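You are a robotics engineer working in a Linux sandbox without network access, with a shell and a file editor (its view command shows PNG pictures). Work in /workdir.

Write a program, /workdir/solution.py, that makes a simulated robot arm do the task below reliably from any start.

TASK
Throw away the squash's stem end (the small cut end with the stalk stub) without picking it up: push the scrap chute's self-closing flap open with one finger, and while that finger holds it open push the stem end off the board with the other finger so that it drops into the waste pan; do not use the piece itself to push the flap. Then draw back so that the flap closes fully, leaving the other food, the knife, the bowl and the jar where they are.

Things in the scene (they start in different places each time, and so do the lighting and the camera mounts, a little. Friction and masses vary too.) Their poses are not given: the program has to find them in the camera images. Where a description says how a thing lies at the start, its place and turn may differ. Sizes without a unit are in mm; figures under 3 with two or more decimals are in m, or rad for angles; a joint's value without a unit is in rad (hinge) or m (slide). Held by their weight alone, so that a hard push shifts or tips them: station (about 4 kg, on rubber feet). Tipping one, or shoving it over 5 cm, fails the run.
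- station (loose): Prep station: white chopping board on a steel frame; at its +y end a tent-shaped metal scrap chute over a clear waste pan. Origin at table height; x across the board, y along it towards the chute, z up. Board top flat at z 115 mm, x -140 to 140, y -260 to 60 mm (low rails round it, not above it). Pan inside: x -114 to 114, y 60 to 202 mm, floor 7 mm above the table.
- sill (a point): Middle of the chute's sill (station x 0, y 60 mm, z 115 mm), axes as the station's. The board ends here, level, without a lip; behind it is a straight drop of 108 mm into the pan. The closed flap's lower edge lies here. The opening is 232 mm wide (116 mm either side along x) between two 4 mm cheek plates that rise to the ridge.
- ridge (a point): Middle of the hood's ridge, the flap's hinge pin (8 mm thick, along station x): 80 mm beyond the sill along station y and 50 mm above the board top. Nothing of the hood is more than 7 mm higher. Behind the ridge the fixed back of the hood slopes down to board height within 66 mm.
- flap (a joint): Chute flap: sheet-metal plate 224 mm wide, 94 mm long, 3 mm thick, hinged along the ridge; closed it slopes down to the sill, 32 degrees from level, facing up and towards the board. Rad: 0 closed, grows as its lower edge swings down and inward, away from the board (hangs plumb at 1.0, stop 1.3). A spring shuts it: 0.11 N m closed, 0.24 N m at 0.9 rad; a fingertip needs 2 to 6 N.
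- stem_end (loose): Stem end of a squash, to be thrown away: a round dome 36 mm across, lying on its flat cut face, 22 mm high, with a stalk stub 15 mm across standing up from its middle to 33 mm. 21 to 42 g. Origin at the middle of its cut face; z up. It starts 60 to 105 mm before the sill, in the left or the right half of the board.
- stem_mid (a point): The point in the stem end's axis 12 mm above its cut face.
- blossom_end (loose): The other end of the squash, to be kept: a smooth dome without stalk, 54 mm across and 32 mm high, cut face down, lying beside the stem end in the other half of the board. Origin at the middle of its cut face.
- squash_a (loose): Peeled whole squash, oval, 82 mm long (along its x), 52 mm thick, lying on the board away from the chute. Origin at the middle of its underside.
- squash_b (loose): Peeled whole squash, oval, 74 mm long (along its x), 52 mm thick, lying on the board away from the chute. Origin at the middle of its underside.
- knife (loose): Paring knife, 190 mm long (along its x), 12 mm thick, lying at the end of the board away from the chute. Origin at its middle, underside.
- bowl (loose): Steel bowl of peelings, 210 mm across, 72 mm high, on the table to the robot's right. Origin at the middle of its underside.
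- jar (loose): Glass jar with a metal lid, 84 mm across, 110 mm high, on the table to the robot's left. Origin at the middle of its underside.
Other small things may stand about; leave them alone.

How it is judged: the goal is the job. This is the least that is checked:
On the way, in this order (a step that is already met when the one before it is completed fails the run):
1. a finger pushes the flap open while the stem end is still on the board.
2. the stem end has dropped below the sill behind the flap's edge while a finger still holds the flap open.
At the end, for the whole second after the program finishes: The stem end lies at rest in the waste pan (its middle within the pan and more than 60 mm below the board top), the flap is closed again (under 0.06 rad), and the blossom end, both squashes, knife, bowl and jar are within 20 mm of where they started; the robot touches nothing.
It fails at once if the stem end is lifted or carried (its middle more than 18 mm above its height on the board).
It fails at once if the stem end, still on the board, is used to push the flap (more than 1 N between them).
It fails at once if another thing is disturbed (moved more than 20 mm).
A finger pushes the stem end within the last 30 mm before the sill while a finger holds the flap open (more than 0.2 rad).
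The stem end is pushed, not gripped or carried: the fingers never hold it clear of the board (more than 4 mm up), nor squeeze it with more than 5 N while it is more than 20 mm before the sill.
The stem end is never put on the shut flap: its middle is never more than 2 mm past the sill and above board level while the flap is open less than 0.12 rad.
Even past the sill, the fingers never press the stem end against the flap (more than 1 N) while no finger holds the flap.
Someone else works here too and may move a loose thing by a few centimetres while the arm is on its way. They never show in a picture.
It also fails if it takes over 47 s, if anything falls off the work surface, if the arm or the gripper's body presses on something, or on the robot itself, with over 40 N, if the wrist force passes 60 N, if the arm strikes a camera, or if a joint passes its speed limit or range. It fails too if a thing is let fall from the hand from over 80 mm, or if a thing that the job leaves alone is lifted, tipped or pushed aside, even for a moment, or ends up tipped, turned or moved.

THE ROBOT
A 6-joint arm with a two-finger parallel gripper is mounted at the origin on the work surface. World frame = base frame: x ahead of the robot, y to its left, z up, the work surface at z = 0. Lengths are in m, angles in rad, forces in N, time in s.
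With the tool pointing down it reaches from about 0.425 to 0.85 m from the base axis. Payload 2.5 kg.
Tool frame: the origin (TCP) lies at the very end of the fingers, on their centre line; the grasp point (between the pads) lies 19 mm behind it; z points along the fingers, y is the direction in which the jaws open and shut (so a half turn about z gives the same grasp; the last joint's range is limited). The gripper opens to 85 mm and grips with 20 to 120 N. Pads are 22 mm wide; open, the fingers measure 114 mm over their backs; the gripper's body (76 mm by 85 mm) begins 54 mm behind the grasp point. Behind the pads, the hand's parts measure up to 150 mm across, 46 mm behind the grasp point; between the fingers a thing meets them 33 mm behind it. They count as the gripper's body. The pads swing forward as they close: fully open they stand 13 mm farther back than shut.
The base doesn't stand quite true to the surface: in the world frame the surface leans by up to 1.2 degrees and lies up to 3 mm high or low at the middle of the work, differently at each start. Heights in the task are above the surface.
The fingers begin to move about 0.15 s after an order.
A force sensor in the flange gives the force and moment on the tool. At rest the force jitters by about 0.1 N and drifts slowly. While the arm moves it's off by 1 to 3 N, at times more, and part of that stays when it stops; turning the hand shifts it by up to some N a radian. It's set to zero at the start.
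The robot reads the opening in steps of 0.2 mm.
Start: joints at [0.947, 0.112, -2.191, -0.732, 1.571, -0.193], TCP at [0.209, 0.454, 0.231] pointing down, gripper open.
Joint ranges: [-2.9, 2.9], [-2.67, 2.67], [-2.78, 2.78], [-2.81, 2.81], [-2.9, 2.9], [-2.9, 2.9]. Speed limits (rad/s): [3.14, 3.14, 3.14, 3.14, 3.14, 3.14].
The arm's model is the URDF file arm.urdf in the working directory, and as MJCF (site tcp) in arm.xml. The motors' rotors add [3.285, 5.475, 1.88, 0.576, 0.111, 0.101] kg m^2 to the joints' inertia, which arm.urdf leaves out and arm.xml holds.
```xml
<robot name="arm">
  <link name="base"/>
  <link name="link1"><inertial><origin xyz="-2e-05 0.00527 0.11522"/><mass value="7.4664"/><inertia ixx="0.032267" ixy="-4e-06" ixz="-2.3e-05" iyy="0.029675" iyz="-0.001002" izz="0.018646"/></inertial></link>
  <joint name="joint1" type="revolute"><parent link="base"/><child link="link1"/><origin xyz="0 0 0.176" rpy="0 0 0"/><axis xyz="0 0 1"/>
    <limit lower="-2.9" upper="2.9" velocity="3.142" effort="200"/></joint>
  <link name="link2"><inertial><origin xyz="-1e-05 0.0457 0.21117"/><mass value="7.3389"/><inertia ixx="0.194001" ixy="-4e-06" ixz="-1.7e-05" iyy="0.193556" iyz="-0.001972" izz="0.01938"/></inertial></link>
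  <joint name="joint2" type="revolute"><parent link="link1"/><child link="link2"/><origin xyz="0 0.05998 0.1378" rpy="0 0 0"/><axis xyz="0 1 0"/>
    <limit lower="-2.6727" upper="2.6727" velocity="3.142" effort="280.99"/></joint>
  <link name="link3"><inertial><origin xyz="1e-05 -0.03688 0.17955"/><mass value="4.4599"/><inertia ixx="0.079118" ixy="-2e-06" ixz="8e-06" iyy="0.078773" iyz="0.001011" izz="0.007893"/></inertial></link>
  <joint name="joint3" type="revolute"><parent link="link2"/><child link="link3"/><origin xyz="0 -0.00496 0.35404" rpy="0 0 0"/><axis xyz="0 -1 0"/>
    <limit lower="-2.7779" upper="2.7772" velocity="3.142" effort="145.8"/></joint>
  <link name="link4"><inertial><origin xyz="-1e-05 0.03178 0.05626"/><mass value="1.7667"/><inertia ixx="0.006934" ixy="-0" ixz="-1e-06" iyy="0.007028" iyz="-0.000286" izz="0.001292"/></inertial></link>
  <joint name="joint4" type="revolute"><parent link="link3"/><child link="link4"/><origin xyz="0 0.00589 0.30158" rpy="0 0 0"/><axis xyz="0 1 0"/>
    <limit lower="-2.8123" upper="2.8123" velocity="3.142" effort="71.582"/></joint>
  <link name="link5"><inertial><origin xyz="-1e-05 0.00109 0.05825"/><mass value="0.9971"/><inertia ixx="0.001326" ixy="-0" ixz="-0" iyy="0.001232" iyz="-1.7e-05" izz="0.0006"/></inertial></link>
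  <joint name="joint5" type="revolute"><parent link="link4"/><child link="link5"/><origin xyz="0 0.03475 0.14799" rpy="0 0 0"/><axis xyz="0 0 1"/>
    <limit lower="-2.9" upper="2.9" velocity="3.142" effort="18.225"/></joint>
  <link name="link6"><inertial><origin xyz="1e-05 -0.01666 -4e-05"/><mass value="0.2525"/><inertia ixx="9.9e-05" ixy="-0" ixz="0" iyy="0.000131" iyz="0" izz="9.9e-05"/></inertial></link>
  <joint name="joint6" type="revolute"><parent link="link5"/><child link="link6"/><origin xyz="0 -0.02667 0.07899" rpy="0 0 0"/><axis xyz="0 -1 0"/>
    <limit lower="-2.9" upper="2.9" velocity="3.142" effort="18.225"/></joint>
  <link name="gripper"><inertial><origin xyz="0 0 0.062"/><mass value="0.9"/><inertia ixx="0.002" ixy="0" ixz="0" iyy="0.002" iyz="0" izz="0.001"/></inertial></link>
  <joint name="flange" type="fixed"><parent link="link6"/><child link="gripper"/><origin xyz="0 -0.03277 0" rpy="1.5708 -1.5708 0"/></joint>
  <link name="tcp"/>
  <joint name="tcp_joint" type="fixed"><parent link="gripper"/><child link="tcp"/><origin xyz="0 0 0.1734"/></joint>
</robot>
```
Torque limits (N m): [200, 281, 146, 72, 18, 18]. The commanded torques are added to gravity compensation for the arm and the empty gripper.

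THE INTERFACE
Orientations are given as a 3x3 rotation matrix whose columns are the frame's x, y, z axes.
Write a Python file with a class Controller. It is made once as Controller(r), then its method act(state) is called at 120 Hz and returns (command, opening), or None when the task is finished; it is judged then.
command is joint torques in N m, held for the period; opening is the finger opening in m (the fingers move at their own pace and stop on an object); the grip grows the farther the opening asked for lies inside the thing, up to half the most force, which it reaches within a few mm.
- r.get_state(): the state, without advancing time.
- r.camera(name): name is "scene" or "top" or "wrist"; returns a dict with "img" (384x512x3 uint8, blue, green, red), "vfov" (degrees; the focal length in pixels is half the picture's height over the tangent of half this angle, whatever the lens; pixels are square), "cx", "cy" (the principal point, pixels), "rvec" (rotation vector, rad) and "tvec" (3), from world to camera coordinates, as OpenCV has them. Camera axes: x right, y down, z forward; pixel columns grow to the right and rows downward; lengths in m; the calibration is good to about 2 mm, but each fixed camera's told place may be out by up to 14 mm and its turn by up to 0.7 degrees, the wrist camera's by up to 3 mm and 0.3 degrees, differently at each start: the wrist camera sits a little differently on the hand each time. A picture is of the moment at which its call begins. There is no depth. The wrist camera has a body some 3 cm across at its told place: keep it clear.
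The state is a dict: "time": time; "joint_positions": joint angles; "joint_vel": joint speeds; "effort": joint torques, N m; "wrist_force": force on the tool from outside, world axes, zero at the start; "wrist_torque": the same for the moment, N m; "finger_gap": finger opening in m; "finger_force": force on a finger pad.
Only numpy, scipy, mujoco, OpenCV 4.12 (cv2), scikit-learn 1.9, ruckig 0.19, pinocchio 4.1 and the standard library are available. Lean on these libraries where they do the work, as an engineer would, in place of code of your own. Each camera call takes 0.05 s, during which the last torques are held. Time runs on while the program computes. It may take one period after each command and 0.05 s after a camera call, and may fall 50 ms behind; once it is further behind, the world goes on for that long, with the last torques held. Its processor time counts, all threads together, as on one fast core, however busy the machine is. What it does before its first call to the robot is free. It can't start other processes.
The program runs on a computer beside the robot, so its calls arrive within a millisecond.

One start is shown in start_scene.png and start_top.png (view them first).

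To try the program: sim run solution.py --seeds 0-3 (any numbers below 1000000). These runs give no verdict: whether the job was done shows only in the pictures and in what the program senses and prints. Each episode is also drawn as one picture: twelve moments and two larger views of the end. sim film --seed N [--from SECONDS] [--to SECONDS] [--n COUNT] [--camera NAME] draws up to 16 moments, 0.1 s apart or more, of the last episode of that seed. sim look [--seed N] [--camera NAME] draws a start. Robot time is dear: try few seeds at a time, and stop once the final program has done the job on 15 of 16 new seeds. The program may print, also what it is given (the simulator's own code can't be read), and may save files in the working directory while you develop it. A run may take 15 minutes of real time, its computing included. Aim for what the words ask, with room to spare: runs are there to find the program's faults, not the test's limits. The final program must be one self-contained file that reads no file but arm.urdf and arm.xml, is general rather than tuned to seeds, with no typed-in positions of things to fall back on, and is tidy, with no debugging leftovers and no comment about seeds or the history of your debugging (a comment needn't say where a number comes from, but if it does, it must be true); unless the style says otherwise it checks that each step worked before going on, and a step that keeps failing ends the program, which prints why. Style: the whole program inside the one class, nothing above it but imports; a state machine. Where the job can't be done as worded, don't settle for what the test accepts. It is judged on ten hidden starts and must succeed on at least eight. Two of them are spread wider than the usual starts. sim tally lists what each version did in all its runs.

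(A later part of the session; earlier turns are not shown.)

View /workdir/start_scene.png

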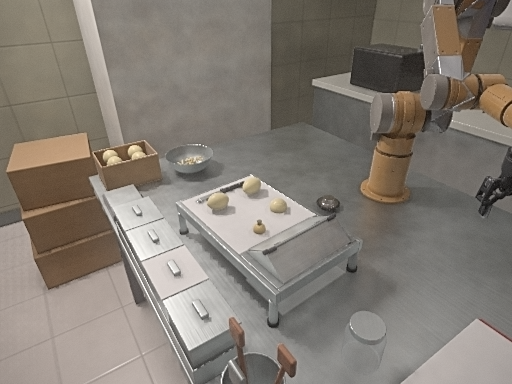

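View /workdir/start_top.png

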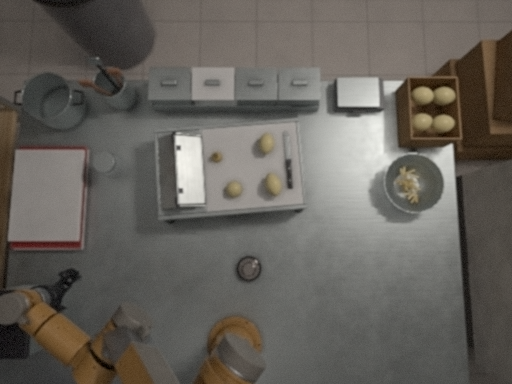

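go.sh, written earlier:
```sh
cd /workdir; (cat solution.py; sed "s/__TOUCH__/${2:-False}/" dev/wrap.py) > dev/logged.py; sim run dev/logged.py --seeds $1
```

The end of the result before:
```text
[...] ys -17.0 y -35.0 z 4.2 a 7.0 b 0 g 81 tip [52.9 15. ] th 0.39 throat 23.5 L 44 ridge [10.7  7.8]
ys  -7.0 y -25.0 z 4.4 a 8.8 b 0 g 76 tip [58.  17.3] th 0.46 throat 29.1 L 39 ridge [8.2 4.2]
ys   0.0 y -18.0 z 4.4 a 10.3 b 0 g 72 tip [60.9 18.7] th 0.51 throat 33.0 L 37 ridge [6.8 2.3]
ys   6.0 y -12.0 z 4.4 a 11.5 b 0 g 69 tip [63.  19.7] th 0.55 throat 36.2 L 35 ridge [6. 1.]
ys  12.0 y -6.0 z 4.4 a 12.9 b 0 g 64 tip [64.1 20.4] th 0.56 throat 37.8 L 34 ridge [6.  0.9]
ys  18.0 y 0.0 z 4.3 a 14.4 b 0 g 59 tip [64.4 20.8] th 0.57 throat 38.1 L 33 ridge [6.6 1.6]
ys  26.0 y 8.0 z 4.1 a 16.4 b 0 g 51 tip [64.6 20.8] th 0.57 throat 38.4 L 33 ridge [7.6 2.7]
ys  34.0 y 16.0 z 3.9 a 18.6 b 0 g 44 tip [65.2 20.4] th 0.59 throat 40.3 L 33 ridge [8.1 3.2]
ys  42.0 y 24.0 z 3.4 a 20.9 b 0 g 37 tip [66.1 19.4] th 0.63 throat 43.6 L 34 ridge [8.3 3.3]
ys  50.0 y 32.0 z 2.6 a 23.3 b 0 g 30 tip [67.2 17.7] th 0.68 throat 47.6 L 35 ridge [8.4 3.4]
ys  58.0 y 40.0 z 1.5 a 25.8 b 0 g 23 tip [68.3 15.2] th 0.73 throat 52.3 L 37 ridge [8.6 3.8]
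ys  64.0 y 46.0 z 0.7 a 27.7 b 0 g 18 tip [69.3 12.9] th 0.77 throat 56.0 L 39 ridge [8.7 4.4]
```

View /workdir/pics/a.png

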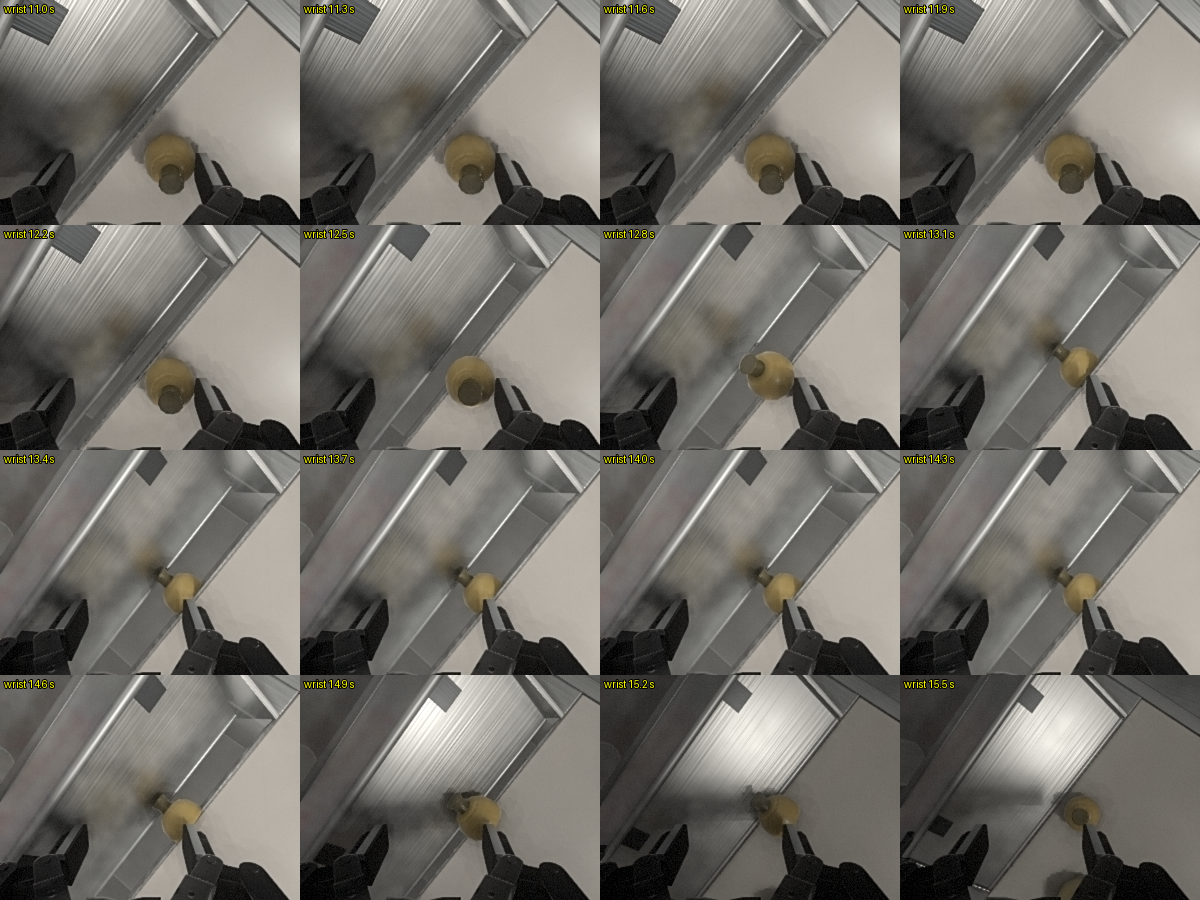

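```bash
cd /workdir; cp solution.py dev/v8.py; PYTHONPATH=dev python - <<'E'
from ed import edit
s=open('solution.py').read()
def between(a,b): i=s.index(a); return s[i:s.index(b,i)]
edit('solution.py',
(between('    The open jaws straddle','\n        FIND ->'),'''    The open jaws straddle the stem end, in line with the chute. The front finger opens the
    flap and stays on it while the jaws close, so that the rear finger pushes the piece over
    the sill. Meanwhile the hand leans back, which keeps its knuckle clear of the ridge and
    lets the front finger open the flap wider than the piece can span.
'''),
("    LANE = 0.085  # piece and fingers enter the opening this close to its middle","    LANE = 0.078  # the sweep stays this close to the middle of the opening"),
("NEAR_REACH = 0.425","NEAR_REACH = 0.415"),("SKIM = 0.0045","SKIM = 0.004"),
(between('    SLANT = 0.66','    # Wrist camera, roughly'),'''    # Rows (y, z, lean, gap), from the flap just open to wide open with the piece gone
    SWEEP_PATH = np.array([[-0.0450, 0.0037, 0.09, 0.0840],
                           [-0.0150, 0.0038, 0.17, 0.0688],
                           [0.0130, 0.0035, 0.30, 0.0465],
                           [0.0515, 0.0005, 0.54, 0.0140]])
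'''),
(between('        room, self.route = self.choose_sweep','            self.route = yield from self.choose_nudge'),'''        direct = self.sweep_room(self.stem) >= self.CLEARANCE
        if direct:
            self.route = self.sweep_route(self.stem)
        else:
'''),
("self.sweep_route(self.stem, self.stance[3])","self.sweep_route(self.stem)"),
(between('        yield from self.wait(0.8)','        yield from self.slide([out]'),'''        for _ in range(3):
            yield from self.wait(0.3)
            view = yield from self.picture("wrist")
            if self.now["finger_force"] < self.FLAP_FORCE:
                return self.retry("the front finger has lost the flap", "WITHDRAW")
            if self.throat_clear(view):
                self.swept = True
                return "WITHDRAW"
        return self.retry("the stem end hangs between the sill and the flap", "WITHDRAW")

    def withdraw(self):
        """Backs up and out, letting the flap shut against the finger."""
        out = self.raised(self.stance)
        out[1] -= np.clip(out[1] - self.SWEEP_PATH[0, 0], 0, 0.045)
'''),
(between('    def sweep_route','    def reachable'),'''    def sweep_route(self, stem):
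        """Stances from just behind the piece, straight along +y, to the end of SWEEP_PATH."""
        path = [[stem[0], y, z, 0, lean, 0, gap] for y, z, lean, gap in self.SWEEP_PATH]
        route = np.array(path[:1] + path)
        route[0, 1] = min(route[0, 1], stem[1] - self.STANDOFF)
        return route

'''),
(between('    def choose_sweep','    def push_room'),'''    def sweep_room(self, stem):
        """Room for a sweep from this place; under CLEARANCE if out of lane or out of reach."""
        in_lane = self.LANE - abs(stem[0])
        route = self.sweep_route(stem)
        if in_lane < 0 or not all(map(self.reachable, route[[0, 1, -1]])):
            return 0.0
        return min(in_lane + self.CLEARANCE, self.push_room(route[0], route[1], self.obstacles))

'''),
("self.choose_sweep(goal)[0]","self.sweep_room(goal)"),
('''                goal = self.stem + length * self.direction(heading)
''','''                yield
                goal = self.stem + length * self.direction(heading)
'''),
("                yield\n                if spare > 0.012","                if spare > 0.012"),
('''    def fit_stem(''','''    def throat_clear(self, view):
        """Whether nothing yellow in the opening looks larger than the piece does in the pan."""
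        step, x = 0.001, self.stance[0]
        points = self.grid((x - 0.04, 0), (x + 0.04, 0.045), -0.015, step)
        area = self.sample(self.food_mask(view), self.project(view, points)).sum() * step ** 2
        return area < 0.62 * np.pi * self.DOME_RADIUS ** 2

    def fit_stem('''))
edit('dev/wrap.py',("s.direction(h-np.sign(h)*np.pi/2)","np.array([1,0])"),("[:120:3]","[:200:4]"))
edit('dev/mc.py',("room,r=c.choose_sweep(c.stem)","room,r=c.sweep_room(c.stem),c.sweep_route(c.stem)"),("('47898',.44,0,1),","('57469',.48,.3,-1),('57469',.48,-.3,-1),('62774',.55,0,1),"))
E
python dev/mc.py | grep -v '^\['; python - <<'E'
import sys; sys.path.insert(0,'dev')
from show import *
for n in '47898 57469 42740 23005 79505'.split():
    D,c=load(n); v=[v for v in D['pics'] if v.state=='SWEEP'][0]; x=v.stance[0]
    print(n,c.sample(c.food_mask(v),c.project(v,c.grid((x-.04,0),(x+.04,.045),-.015,.001))).sum()/1018)
E
sh dev/go.sh 1011-1012 | tee dev/out
```

```text
47898 0.42 0.2
 -25      R     R     R     R     R     R     R    90    90    90   120
 -40      R     R     R     R     R     R     R    90    90    90    90
 -55      R     R     R     R     R     R     R    80    80    80    80
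 -70      R     R     R     R     R     R     R    70    70    80    80
 -84      R     R     R     R     R     R     R    60    70    70    70
-100      R     R     R     R     R     R     R    50    60    60   100
-114      R     R     R     R     R     R     R    50    50    60    80
-130      R     R     R     R   -20    40    30    50    50    60    60
-145      R     R     R   -30    90    90    90    40    40    40    50
0.18307313099999956 [0.4181 0.5784 2.5684 1.3219 1.6563 2.398 ]
57469 0.48 0.3
 -25      R     R     R     R     R     R     R   -90   -90    --    --
 -40      R     R     R     R     R     R     R   -90   -90   -90    --
 -55      R     R     R     R     R     R     R   -80   -80   -80    --
 -70      R     R     R     R     R     R     R   -70   -70   -90   -80
 -84      R     R     R     R     R     R     R   -60   -70   -70   -70
-100      R     R     R     R     R     R     R   -50   -60   -60   -80
-114      R     R     R     R     R     R     R   -50   -50   -60   -80
-130      R     R     R     R     R     R     R   -50   -50   -60   -60
-145      R     R     R    30   -80   -80   -40   -30   -50   -60   -60
0.20986644200000093 [0.4987 0.4863 2.6738 1.4912 1.6518 1.2086]
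57469 0.48 -0.3
 -25      R     R     R     R     R     R   -90   -90  -110    --    --
 -40      R     R     R     R     R     R   -90  -120  -120    --    --
 -55      R     R     R     R     R     R  -120  -110  -120    --    --
 -70      R     R     R     R     R     R   -70  -120    --    --    --
 -84      R     R     R     R     R   -60   -60  -120    --    --    --
-100      R     R     R     R     R   -40   -60   -50    --    --    --
-114      R     R     R     R     R   -20   -40   -40   -40    --    --
-130      R     R     R     R     R   -40   -40   -40   -40    --    --
-145      R     R     R    20   -80   -80   -50   -50   -40    --    --
0.1765067370000004 [0.4717 0.4573 2.68   1.4872 1.6794 2.2598]
62774 0.55 0
 -25      R     R     R     R     R     R     R    90    90    90   120
 -40      R     R     R     R     R     R     R    90    90    90    90
 -55      R     R     R     R     R     R     R   110   110    90    80
 -70      R     R     R     R     R     R     R    70    70    90   100
 -84      R     R     R     R     R     R     R    60   100    90    70
-100      R     R     R     R     R     R     R    50    60    60    80
-114      R     R     R     R     R     R     R    50    50    60    80
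-130      R     R     R     R     R     R     R    50    50    60    60
-145      R     R   -10   -30    80    80    40    30    50    60    60
0.18860958300000163 [0.3483 0.7555 2.146  1.1038 1.6602 2.2138]
57469 0.44 0
 -25      R     R     R     R   -90  -110    --    --    --    --    --
 -40      R     R     R     R   -80  -120    --    --    --    --    --
 -55      R     R     R     R   -70  -120    --    --    --    --    --
 -70      R     R     R     R  -120  -120    --    --    --    --    --
 -84      R     R     R     R  -110  -110    --    --    --    --    --
-100      R     R     R     R   -40   -50   -50    --    --    --    --
-114      R     R     R     R   -20   -40   -50   -50    --    --    --
-130      R     R     R     R   -10   -40   -40   -50   -50    --    --
-145      R     R     R   -80   -80   -80   -40   -40   -50    --    --
0.1586040209999986 [0.5395 0.4101 2.6786 1.4918 1.6595 1.8857]
47898 0.67 -0.35
 -25      R     R     R     R     R     R     R    90    90    90   120
 -40      R     R     R     R     R     R     R    90    90    90    90
 -55      R     R     R     R     R     R     R    80    80    80    80
 -70      R     R     R     R     R     R     R    70    70    80    80
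 -84      R     R     R     R     R     R     R    60    70    70    70
-100      R     R     R     R     R     R     R    50    60    60   100
-114      R     R     R     R     R     R     R    50    50    60    80
-130      R     R     R     R   -20    40    30    50    50    60    60
-145      R     R     R   -30    90    90    90    40    40    40    50
0.17592897700000165 [0.2984 0.958  1.8672 0.9733 1.6607 1.8968]
47898 0.2681728880157171
57469 0.25638506876227896
42740 0.3379174852652259
23005 0.2779960707269155
79505 0.2642436149312377
seed 1011: ran (25.48 s, 0.23 s of it while the program computed)
  peaks (forces smoothed over 0.04 s; joint_speed as a share of its limit): {'wrist_N': 7.96, 'joint_speed': 0.47}
  printed:
    0.0 FIND None; 1.5 SURVEY None;   fit [0.5636 0.1135 0.1168] [ 0.0175 -0.0029 -0.2086] [ 0.0018  0.0001 -0.0014 -0.0024 -0.0032 -0.0008 -0.0115]
    6.1 PLAN [ 0.0888 -0.0986]; 8.8 NUDGE [ 0.0881 -0.0995]; 12.4 PLAN [ 0.0607 -0.0781]; 13.8 STRADDLE [ 0.0601 -0.0771]; 15.2 OPEN_FLAP [ 0.0601 -0.0771]; off(side,along) 1.8 -0.3 h 0.0 16.9 SWEEP [ 0.0619 -0.0273]; 20.6 WITHDRAW [ 0.0619 -0.0273]; 22.6 VERIFY [ 0.0619 -0.0273]; like 0.993 The stem end went down the chute and the flap is shut.
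    24.1 DONE [ 0.0619 -0.0273]; dev/data/run_75142.pkl
    pad 2.4 2.4 2.4 2.5 2.5 2.5 1.5 2.0 2.1 2.3 2.2 2.3 2.3 2.4 2.4 2.4 2.4 2.5 2.8 2.9 2.9 2.9 2.9 2.9 3.0 3.0 3.0 3.0 3.0 3.0 3.0 3.0 3.0 3.0 3.0 3.0 2.9 2.9 2.8 2.8 2.8 2.8 2.8 2.7 2.7 2.7 2.7 2.7 2.6 2.7 maxq [0.95 0.74 2.2  1.17 2.13 0.9 ]
seed 1012: ran (25.88 s, 0.28 s of it while the program computed)
  peaks (forces smoothed over 0.04 s; joint_speed as a share of its limit): {'wrist_N': 8.45, 'joint_speed': 0.51}
  printed:
    0.0 FIND None; 1.7 SURVEY None;   fit [ 0.4487 -0.0186  0.116 ] [0.0002 0.0008 0.1808] [ 0.0028 -0.0006 -0.0004  0.0003  0.0011  0.0024  0.0005]
    6.4 PLAN [ 0.0924 -0.1088]; 9.2 NUDGE [ 0.0912 -0.109 ]; 12.8 PLAN [ 0.0637 -0.0877]; 14.2 STRADDLE [ 0.0632 -0.0869]; 15.7 OPEN_FLAP [ 0.0632 -0.0869]; off(side,along) 1.7 -0.3 h 0.0 17.5 SWEEP [ 0.0649 -0.0273]; 21.3 WITHDRAW [ 0.0649 -0.0273]; 23.2 VERIFY [ 0.0649 -0.0273]; like 0.999 The stem end went down the chute and the flap is shut.
    24.4 DONE [ 0.0649 -0.0273]; dev/data/run_23535.pkl
    pad 2.4 2.4 2.5 2.5 2.5 2.5 1.4 1.8 1.7 1.7 1.9 2.2 2.1 2.3 2.3 2.3 2.3 2.4 2.8 2.8 2.9 2.9 2.9 3.0 3.0 3.0 3.0 3.0 3.0 3.0 3.0 2.9 2.9 2.9 2.9 2.8 2.8 2.8 2.9 2.8 2.8 2.7 2.7 2.8 2.7 2.7 2.8 2.6 2.8 2.8 maxq [0.95 0.6  2.4  1.21 2.04 1.69]
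seed 1011 drawn, picture: /workdir/pics/film_33_1011.png
seed 1012 drawn, picture: /workdir/pics/film_33_1012.png
2 run
```

```bash
cd /workdir; cp $(sim film --seed 1012 --from 18.7 --to 20.3 --n 16 --camera wrist | awk '{print $2}') pics/a.png
PYTHONPATH=dev python - <<'E'
from ed import edit
s=open('solution.py').read()
def between(a,b): i=s.index(a); return s[i:s.index(b,i)]
edit('solution.py',
(between('    def stance_behind','    def sweep_route'),'''    def within_reach(self, route):
        """The route, with the hand rolled outwards if it passes too near the robot's base."""
        nearest = min(np.linalg.norm(self.tool_pose(stance)[0][:2]) for stance in route)
        roll = np.clip((self.NEAR_REACH - nearest) / 0.2, 0, 0.25) * np.cos(route[0, 3])
        return route + [0, 0, 0.011 * abs(roll), 0, 0, roll, 0]

    def stance_behind(self, place, heading, distance):
        """The upright stance with the rear pad at a distance behind a place."""
        tip = place - distance * self.direction(heading)
        return self.within_reach(np.array([[*tip, self.SKIM, heading, 0, 0, self.OPEN]]))[0]

'''),
("stem[1] - self.STANDOFF)\n        return route","stem[1] - self.STANDOFF)\n        return self.within_reach(route)"))
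E
python dev/mc.py | grep -A10 '57469 0.44'
(sed 's/NEAR_REACH = 0.415/NEAR_REACH = 0.52/' solution.py; sed "s/__TOUCH__/False/" dev/wrap.py) > dev/roll.py; sim run dev/roll.py --seeds 28; sim tally | tail -2
```

View /workdir/pics/a.png

```text
57469 0.44 0
 -25      R     R     R     R     R     R     R    --    --    --    --
 -40      R     R     R     R     R     R     R    --    --    --    --
 -55      R     R     R     R     R     R     R    --    --    --    --
 -70      R     R     R     R     R     R     R    --    --    --    --
 -84      R     R     R     R     R     R     R   -50    --    --    --
-100      R     R     R     R     R     R     R   -50   -40    --    --
-114      R     R     R     R     R     R     R   -50   -40    --    --
-130      R     R     R     R     R     R     R   -50   -50    --    --
-145      R     R     R    20   -80   -80   -50   -50   -50   -40    --
0.19073845300000158 [0.5424 0.3999 2.6779 1.4553 1.6595 0.9401]
seed 28: ran (19.43 s, 0.17 s of it while the program computed)
  peaks (forces smoothed over 0.04 s; joint_speed as a share of its limit): {'wrist_N': 7.96, 'joint_speed': 0.43}
  printed:
    0.0 FIND None; 1.7 SURVEY None;   fit [0.5081 0.1384 0.1167] [ 0.0095 -0.0066 -0.2341] [ 0.0024  0.0018 -0.0012 -0.0034 -0.0014  0.0004 -0.0067]
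    6.0 PLAN [-0.0455 -0.1068]; 7.4 STRADDLE [-0.0463 -0.1064]; 8.7 OPEN_FLAP [-0.0463 -0.1064]; off(side,along) -0.9 -0.2 h 0.0 11.1 SWEEP [-0.0472 -0.0272]; 14.9 WITHDRAW [-0.0472 -0.0272]; 16.8 VERIFY [-0.0472 -0.0272]; like 0.995 The stem end went down the chute and the flap is shut.
    18.1 DONE [-0.0472 -0.0272]; dev/data/run_93906.pkl
    pad 2.4 2.5 2.5 2.5 2.6 2.6 1.1 1.5 1.9 2.3 2.3 1.9 2.0 2.1 2.3 2.4 2.4 2.8 2.9 2.9 3.0 3.0 3.0 3.0 3.0 3.1 3.1 3.1 3.1 3.1 3.1 3.1 3.1 3.1 3.1 3.0 3.0 3.0 2.9 3.0 2.8 2.8 2.8 2.8 2.8 2.8 2.9 2.9 2.8 2.7 maxq [0.95 0.45 2.3  0.99 2.15 0.77]
seed 28 drawn, picture: /workdir/pics/film_34_28.png
1 run
version 10, dev/roll.py: 1 runs, on seeds 28; peak wrist force 8 N, highest fall 43 mm, largest shift of a thing to be left alone 0 mm
The program as it stands hasn't run.
```

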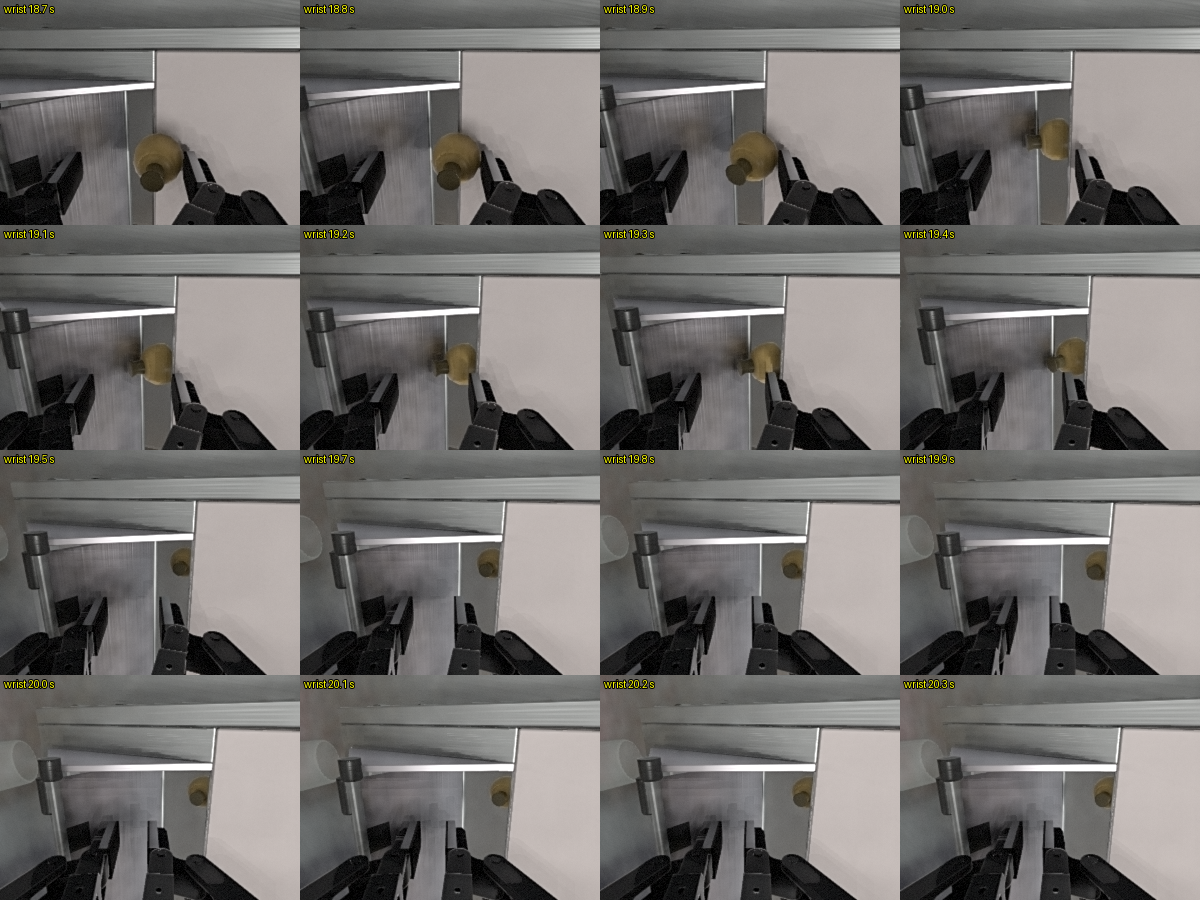

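```bash
cd /workdir; sed -i 's/T-7.3,1),round(T-4.6/T-8.4,1),round(T-5.0/; s/t\[0\],t\[6\],t\[8\],t\[13\]/t[0],t[5],t[7],t[15]/' dev/sheet.py; sim run solution.py --seeds 2000-2005 | tee dev/out | grep -v -e drawn -e printed; python dev/sheet.py $(sed -n 's/^seed \([0-9]*\): ran (\([0-9.]*\) s.*/\1:\2/p' dev/out)
```

View /workdir/pics/a.png

```text
seed 2000: ran (25.9 s, 0.12 s of it while the program computed)
  peaks (forces smoothed over 0.04 s; joint_speed as a share of its limit): {'wrist_N': 8.39, 'joint_speed': 0.51}
    The stem end went down the chute and the flap is shut.
seed 2001: ran (18.5 s, 0.1 s of it while the program computed)
  peaks (forces smoothed over 0.04 s; joint_speed as a share of its limit): {'wrist_N': 7.89, 'joint_speed': 0.51}
    The stem end went down the chute and the flap is shut.
seed 2002: ran (26.27 s, 0.12 s of it while the program computed)
  peaks (forces smoothed over 0.04 s; joint_speed as a share of its limit): {'wrist_N': 8.61, 'joint_speed': 0.51}
    The stem end went down the chute and the flap is shut.
seed 2003: ran (25.95 s, 0.11 s of it while the program computed)
  peaks (forces smoothed over 0.04 s; joint_speed as a share of its limit): {'wrist_N': 8.39, 'joint_speed': 0.51}
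    The stem end went down the chute and the flap is shut.
seed 2004: ran (20.41 s, 0.1 s of it while the program computed)
  peaks (forces smoothed over 0.04 s; joint_speed as a share of its limit): {'wrist_N': 8.11, 'joint_speed': 0.51}
    The stem end went down the chute and the flap is shut.
seed 2005: ran (25.85 s, 0.11 s of it while the program computed)
  peaks (forces smoothed over 0.04 s; joint_speed as a share of its limit): {'wrist_N': 8.55, 'joint_speed': 0.51}
    The stem end went down the chute and the flap is shut.
6 run
```

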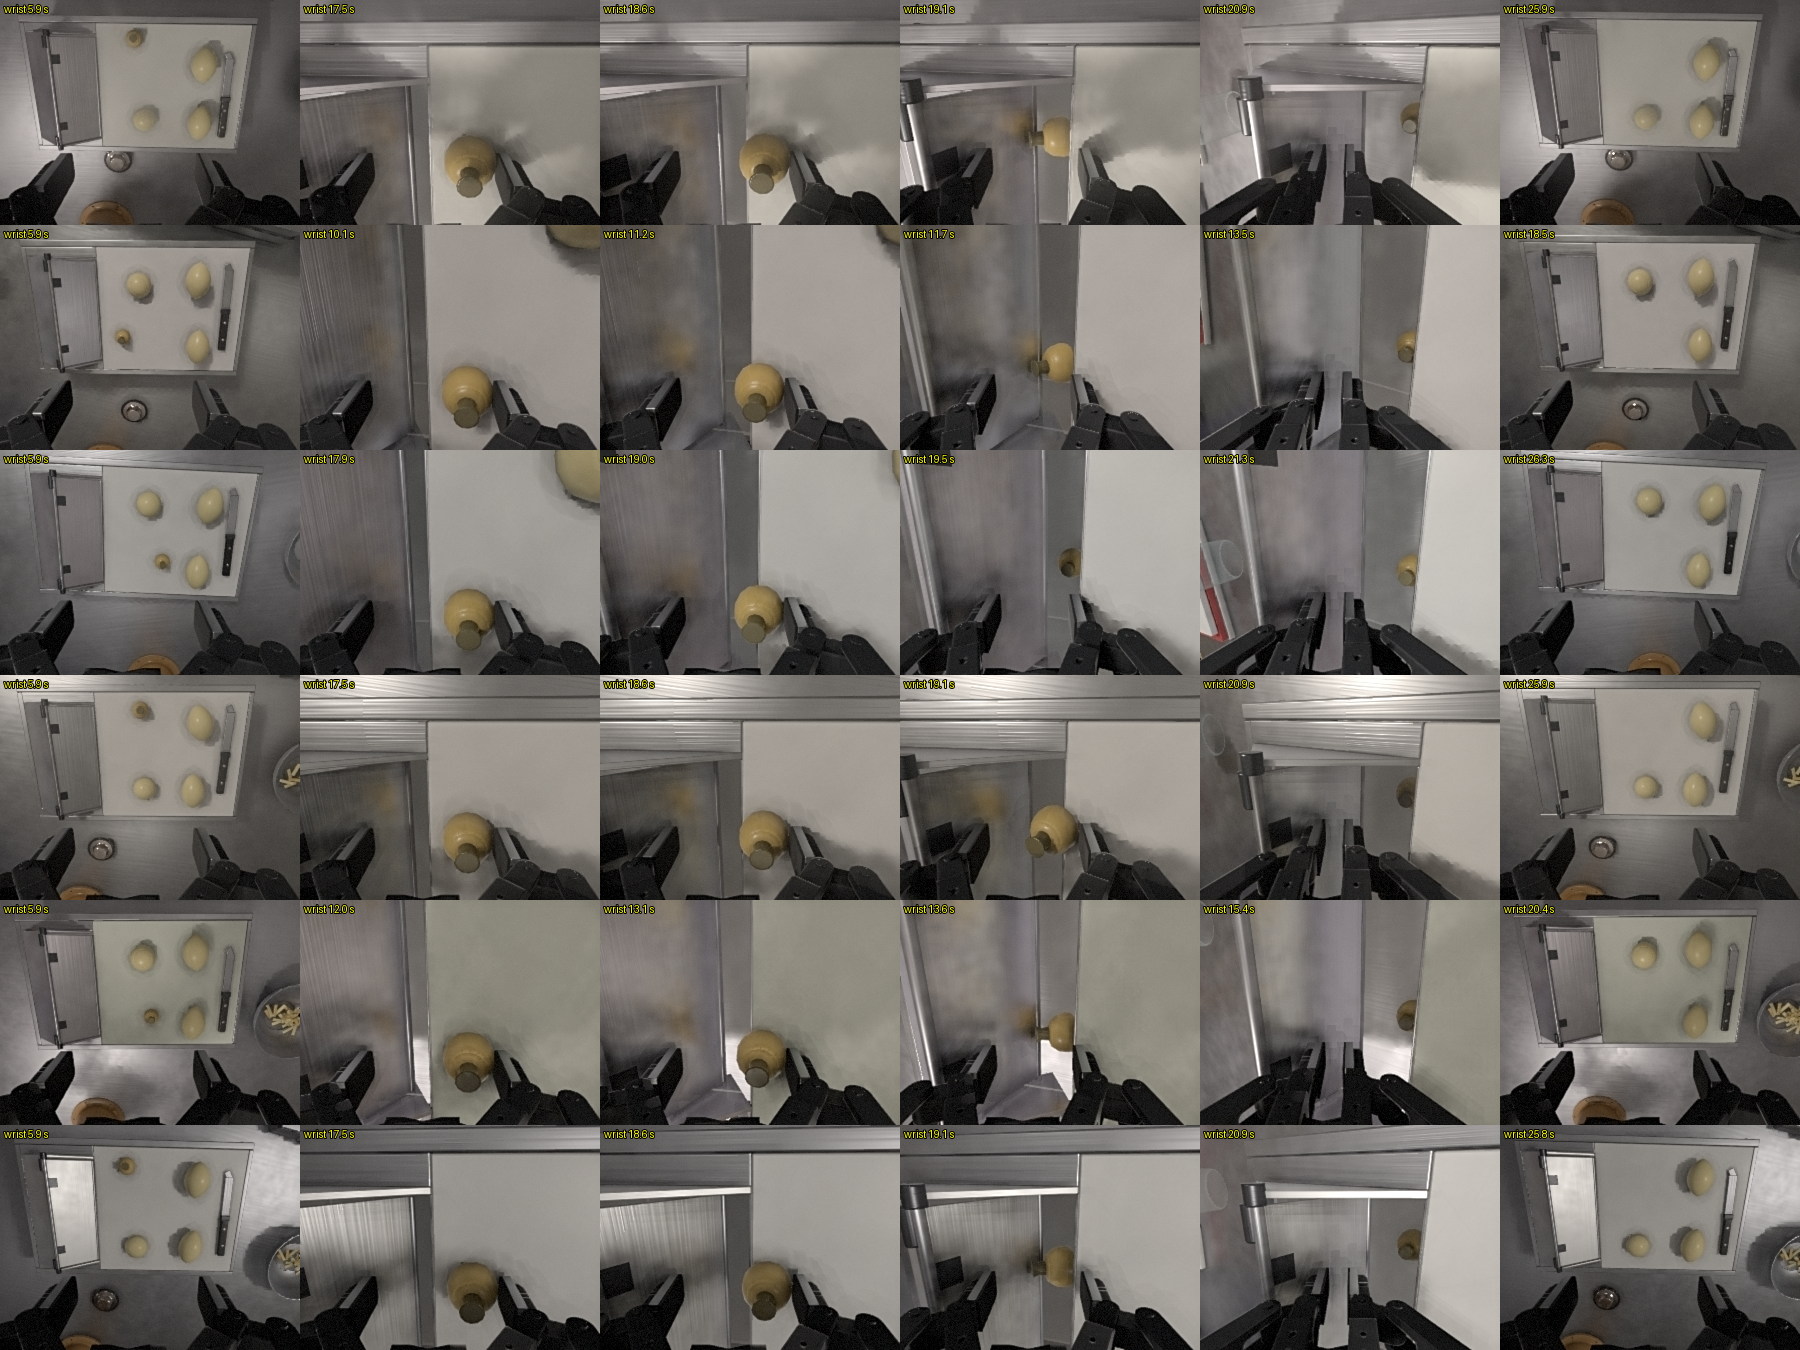

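```bash
cd /workdir; sim run solution.py --seeds 2006-2010 | tee dev/out | grep -v -e drawn -e printed; python dev/sheet.py $(sed -n 's/^seed \([0-9]*\): ran (\([0-9.]*\) s.*/\1:\2/p' dev/out)
```

View /workdir/pics/a.png

```text
seed 2006: ran (25.32 s, 0.1 s of it while the program computed)
  peaks (forces smoothed over 0.04 s; joint_speed as a share of its limit): {'wrist_N': 8.43, 'joint_speed': 0.49}
    The stem end went down the chute and the flap is shut.
seed 2007: ran (19.33 s, 0.12 s of it while the program computed)
  peaks (forces smoothed over 0.04 s; joint_speed as a share of its limit): {'wrist_N': 8.03, 'joint_speed': 0.51}
    The stem end went down the chute and the flap is shut.
seed 2008: ran (19.39 s, 0.12 s of it while the program computed)
  peaks (forces smoothed over 0.04 s; joint_speed as a share of its limit): {'wrist_N': 7.78, 'joint_speed': 0.51}
    The stem end went down the chute and the flap is shut.
seed 2009: ran (25.2 s, 0.06 s of it while the program computed)
  peaks (forces smoothed over 0.04 s; joint_speed as a share of its limit): {'wrist_N': 8.23, 'joint_speed': 0.51}
    The stem end went down the chute and the flap is shut.
seed 2010: ran (19.19 s, 0.11 s of it while the program computed)
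  peaks (forces smoothed over 0.04 s; joint_speed as a share of its limit): {'wrist_N': 8.51, 'joint_speed': 0.51}
    The stem end went down the chute and the flap is shut.
5 run
```

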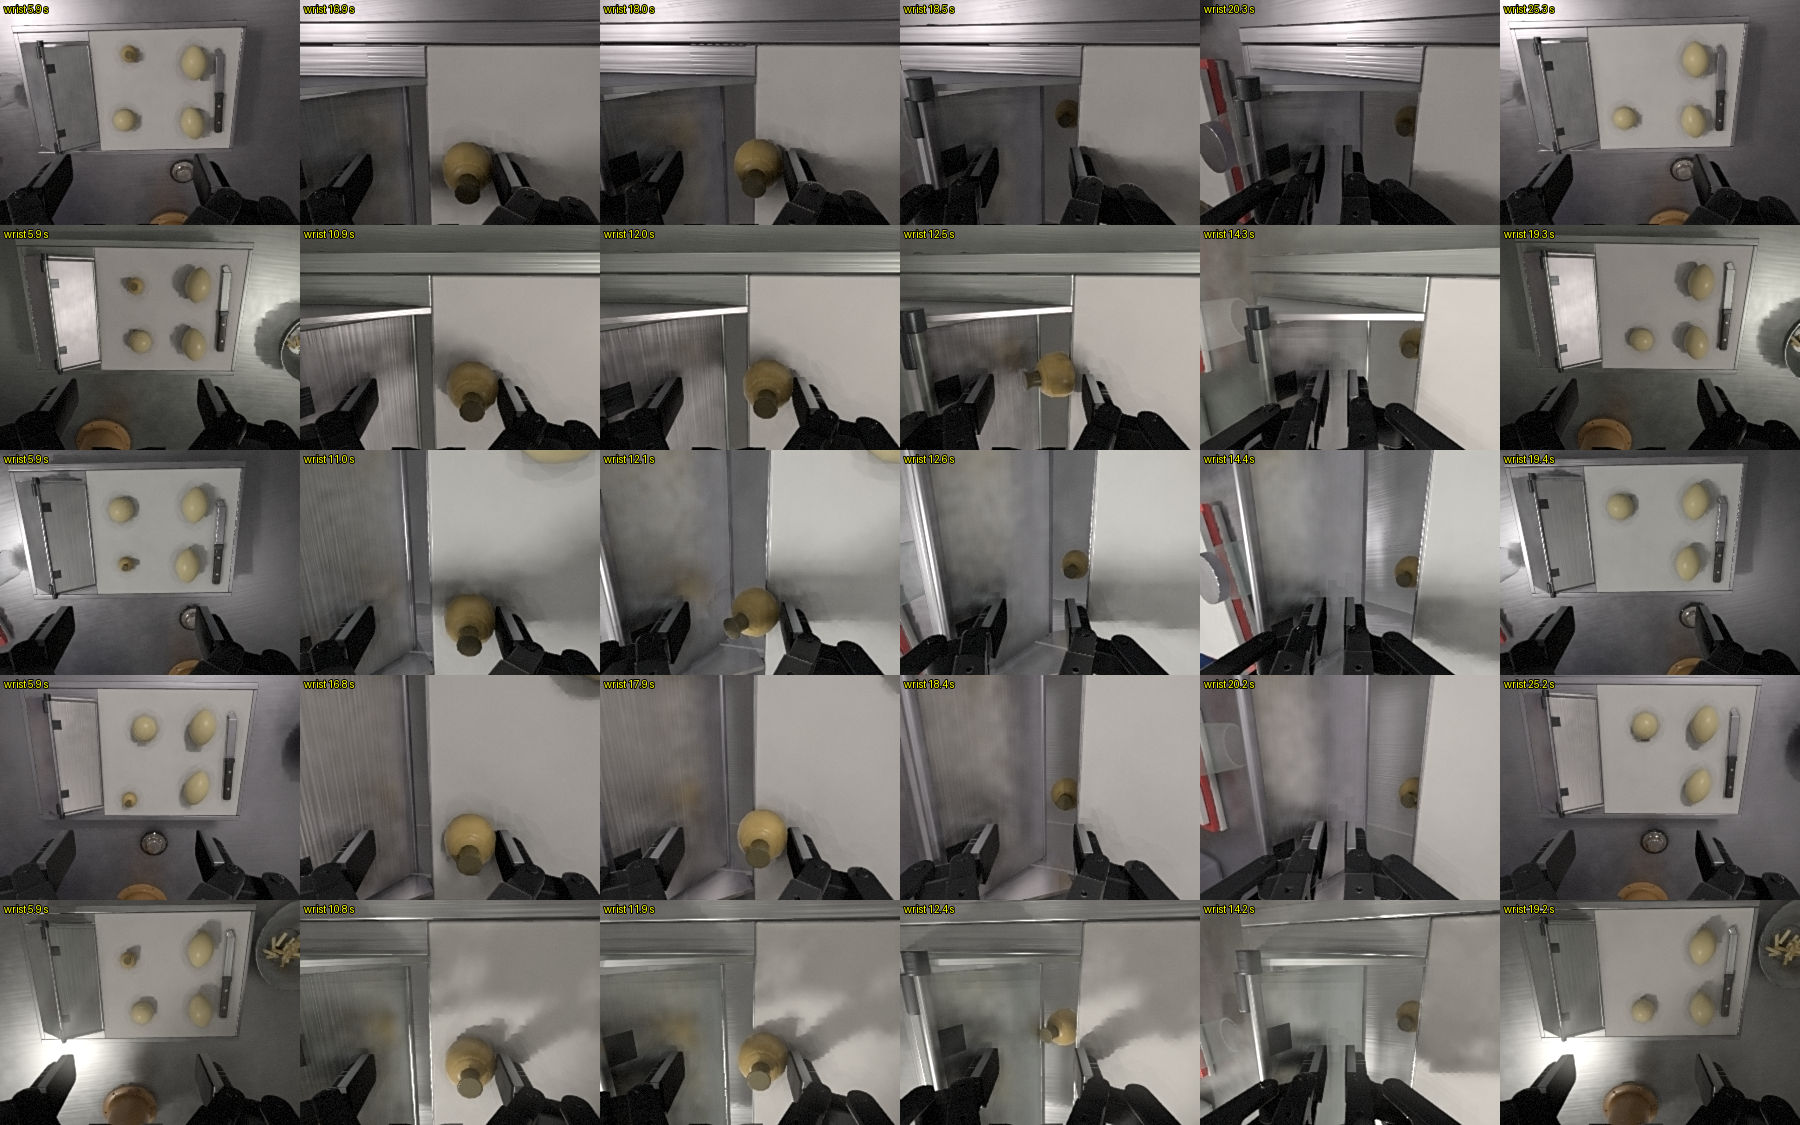

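```bash
cd /workdir; sim run solution.py --seeds 2011-2015 | tee dev/out | grep -v -e drawn -e printed; python dev/sheet.py $(sed -n 's/^seed \([0-9]*\): ran (\([0-9.]*\) s.*/\1:\2/p' dev/out); sim tally | tail -4; for n in $(grep -oP '(?<=def )\w+|^    \K[A-Z_]+(?=[ ,])' solution.py); do [ $(grep -cw $n solution.py) -lt 2 ] && echo once: $n; done; grep -n -i -e seed -e slant -e 'open(' solution.py
```

View /workdir/pics/a.png

```text
seed 2011: ran (26.38 s, 0.07 s of it while the program computed)
  peaks (forces smoothed over 0.04 s; joint_speed as a share of its limit): {'wrist_N': 8.31, 'joint_speed': 0.51}
    The stem end went down the chute and the flap is shut.
seed 2012: ran (20.2 s, 0.11 s of it while the program computed)
  peaks (forces smoothed over 0.04 s; joint_speed as a share of its limit): {'wrist_N': 8.47, 'joint_speed': 0.51}
    The stem end went down the chute and the flap is shut.
seed 2013: ran (24.91 s, 0.1 s of it while the program computed)
  peaks (forces smoothed over 0.04 s; joint_speed as a share of its limit): {'wrist_N': 8.0, 'joint_speed': 0.51}
    The stem end went down the chute and the flap is shut.
seed 2014: ran (25.44 s, 0.06 s of it while the program computed)
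  peaks (forces smoothed over 0.04 s; joint_speed as a share of its limit): {'wrist_N': 8.13, 'joint_speed': 0.51}
    The stem end went down the chute and the flap is shut.
seed 2015: ran (18.76 s, 0.1 s of it while the program computed)
  peaks (forces smoothed over 0.04 s; joint_speed as a share of its limit): {'wrist_N': 8.95, 'joint_speed': 0.51}
    The stem end went down the chute and the flap is shut.
5 run
version 8, solution.py: 16 runs, on seeds 1000-1015; peak wrist force 10 N, highest fall 69 mm, largest shift of a thing to be left alone 0 mm
version 9, dev/logged.py: 2 runs, on seeds 1011-1012; peak wrist force 8 N, highest fall 42 mm, largest shift of a thing to be left alone 0 mm
version 10, dev/roll.py: 1 runs, on seeds 28; peak wrist force 8 N, highest fall 43 mm, largest shift of a thing to be left alone 0 mm
version 11, solution.py as it stands: 16 runs, on seeds 2000-2015; peak wrist force 9 N, highest fall 48 mm, largest shift of a thing to be left alone 0 mm
once: __init__
once: act
```

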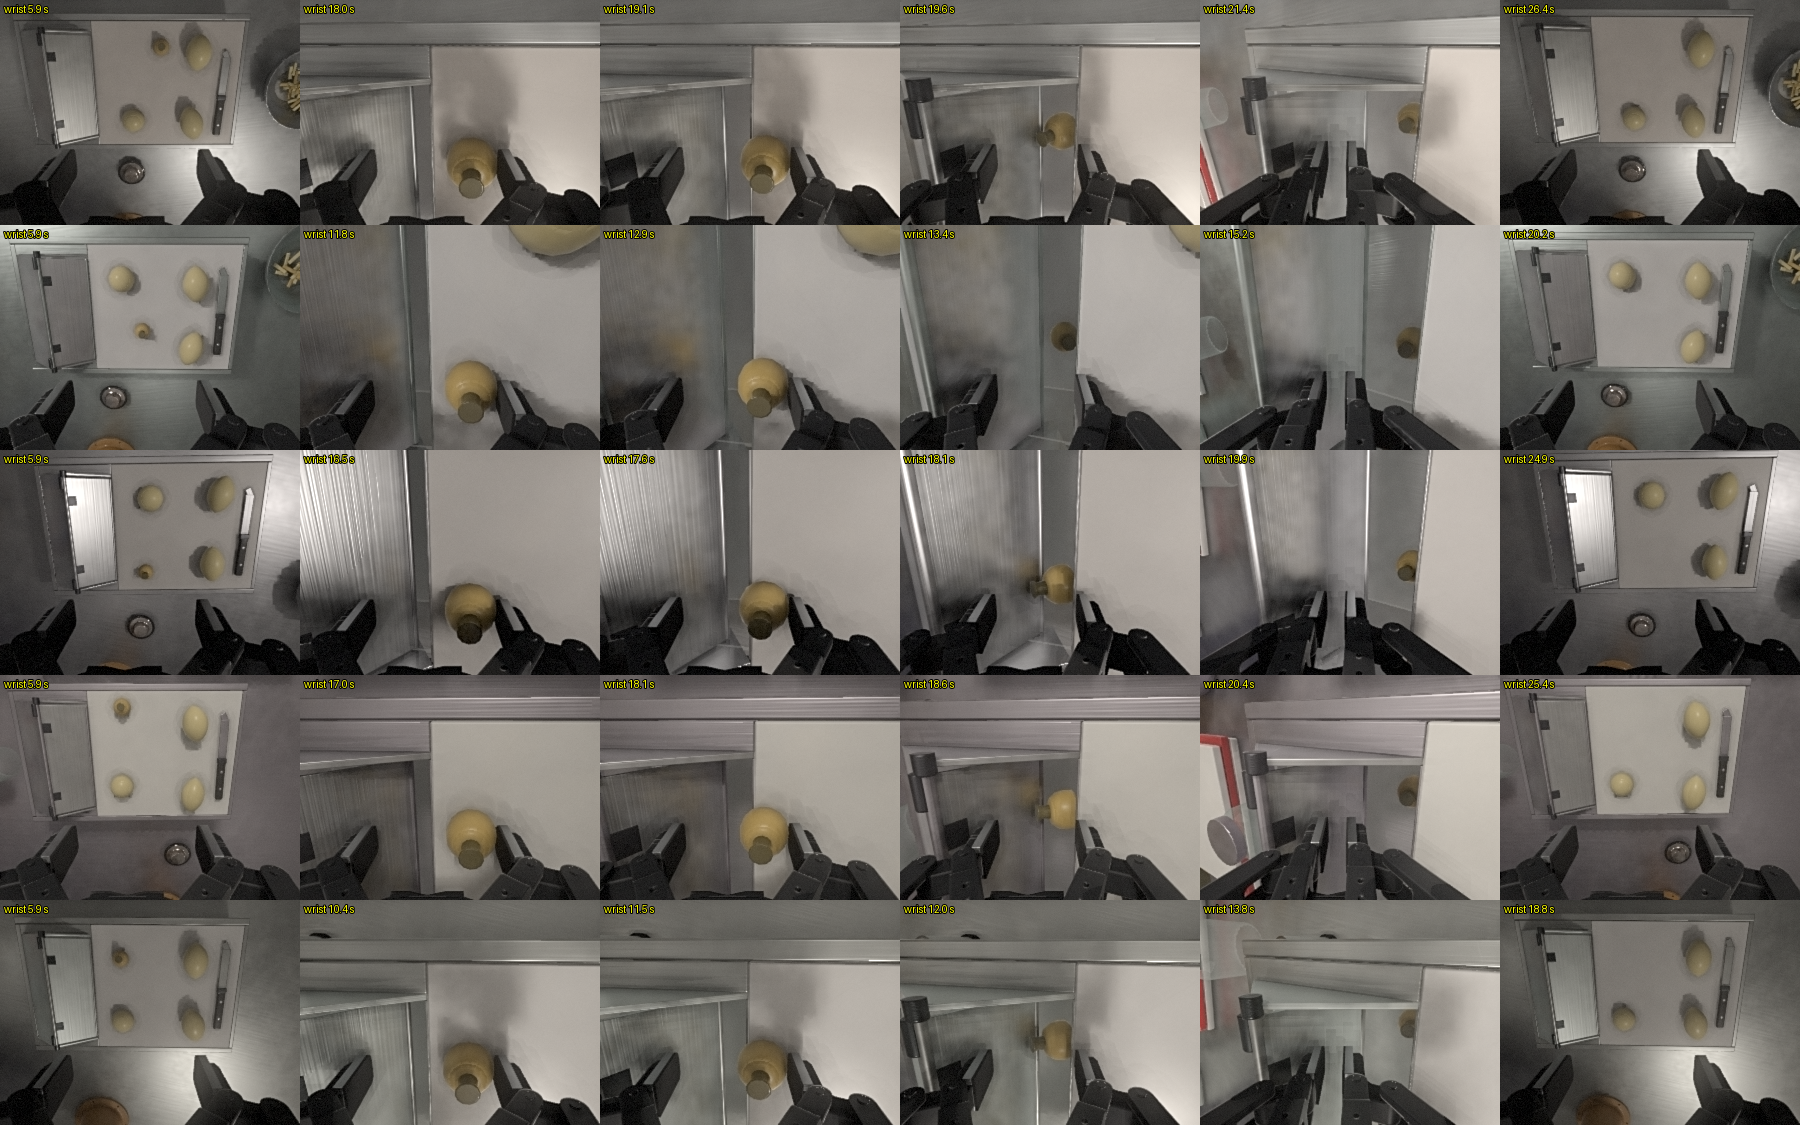

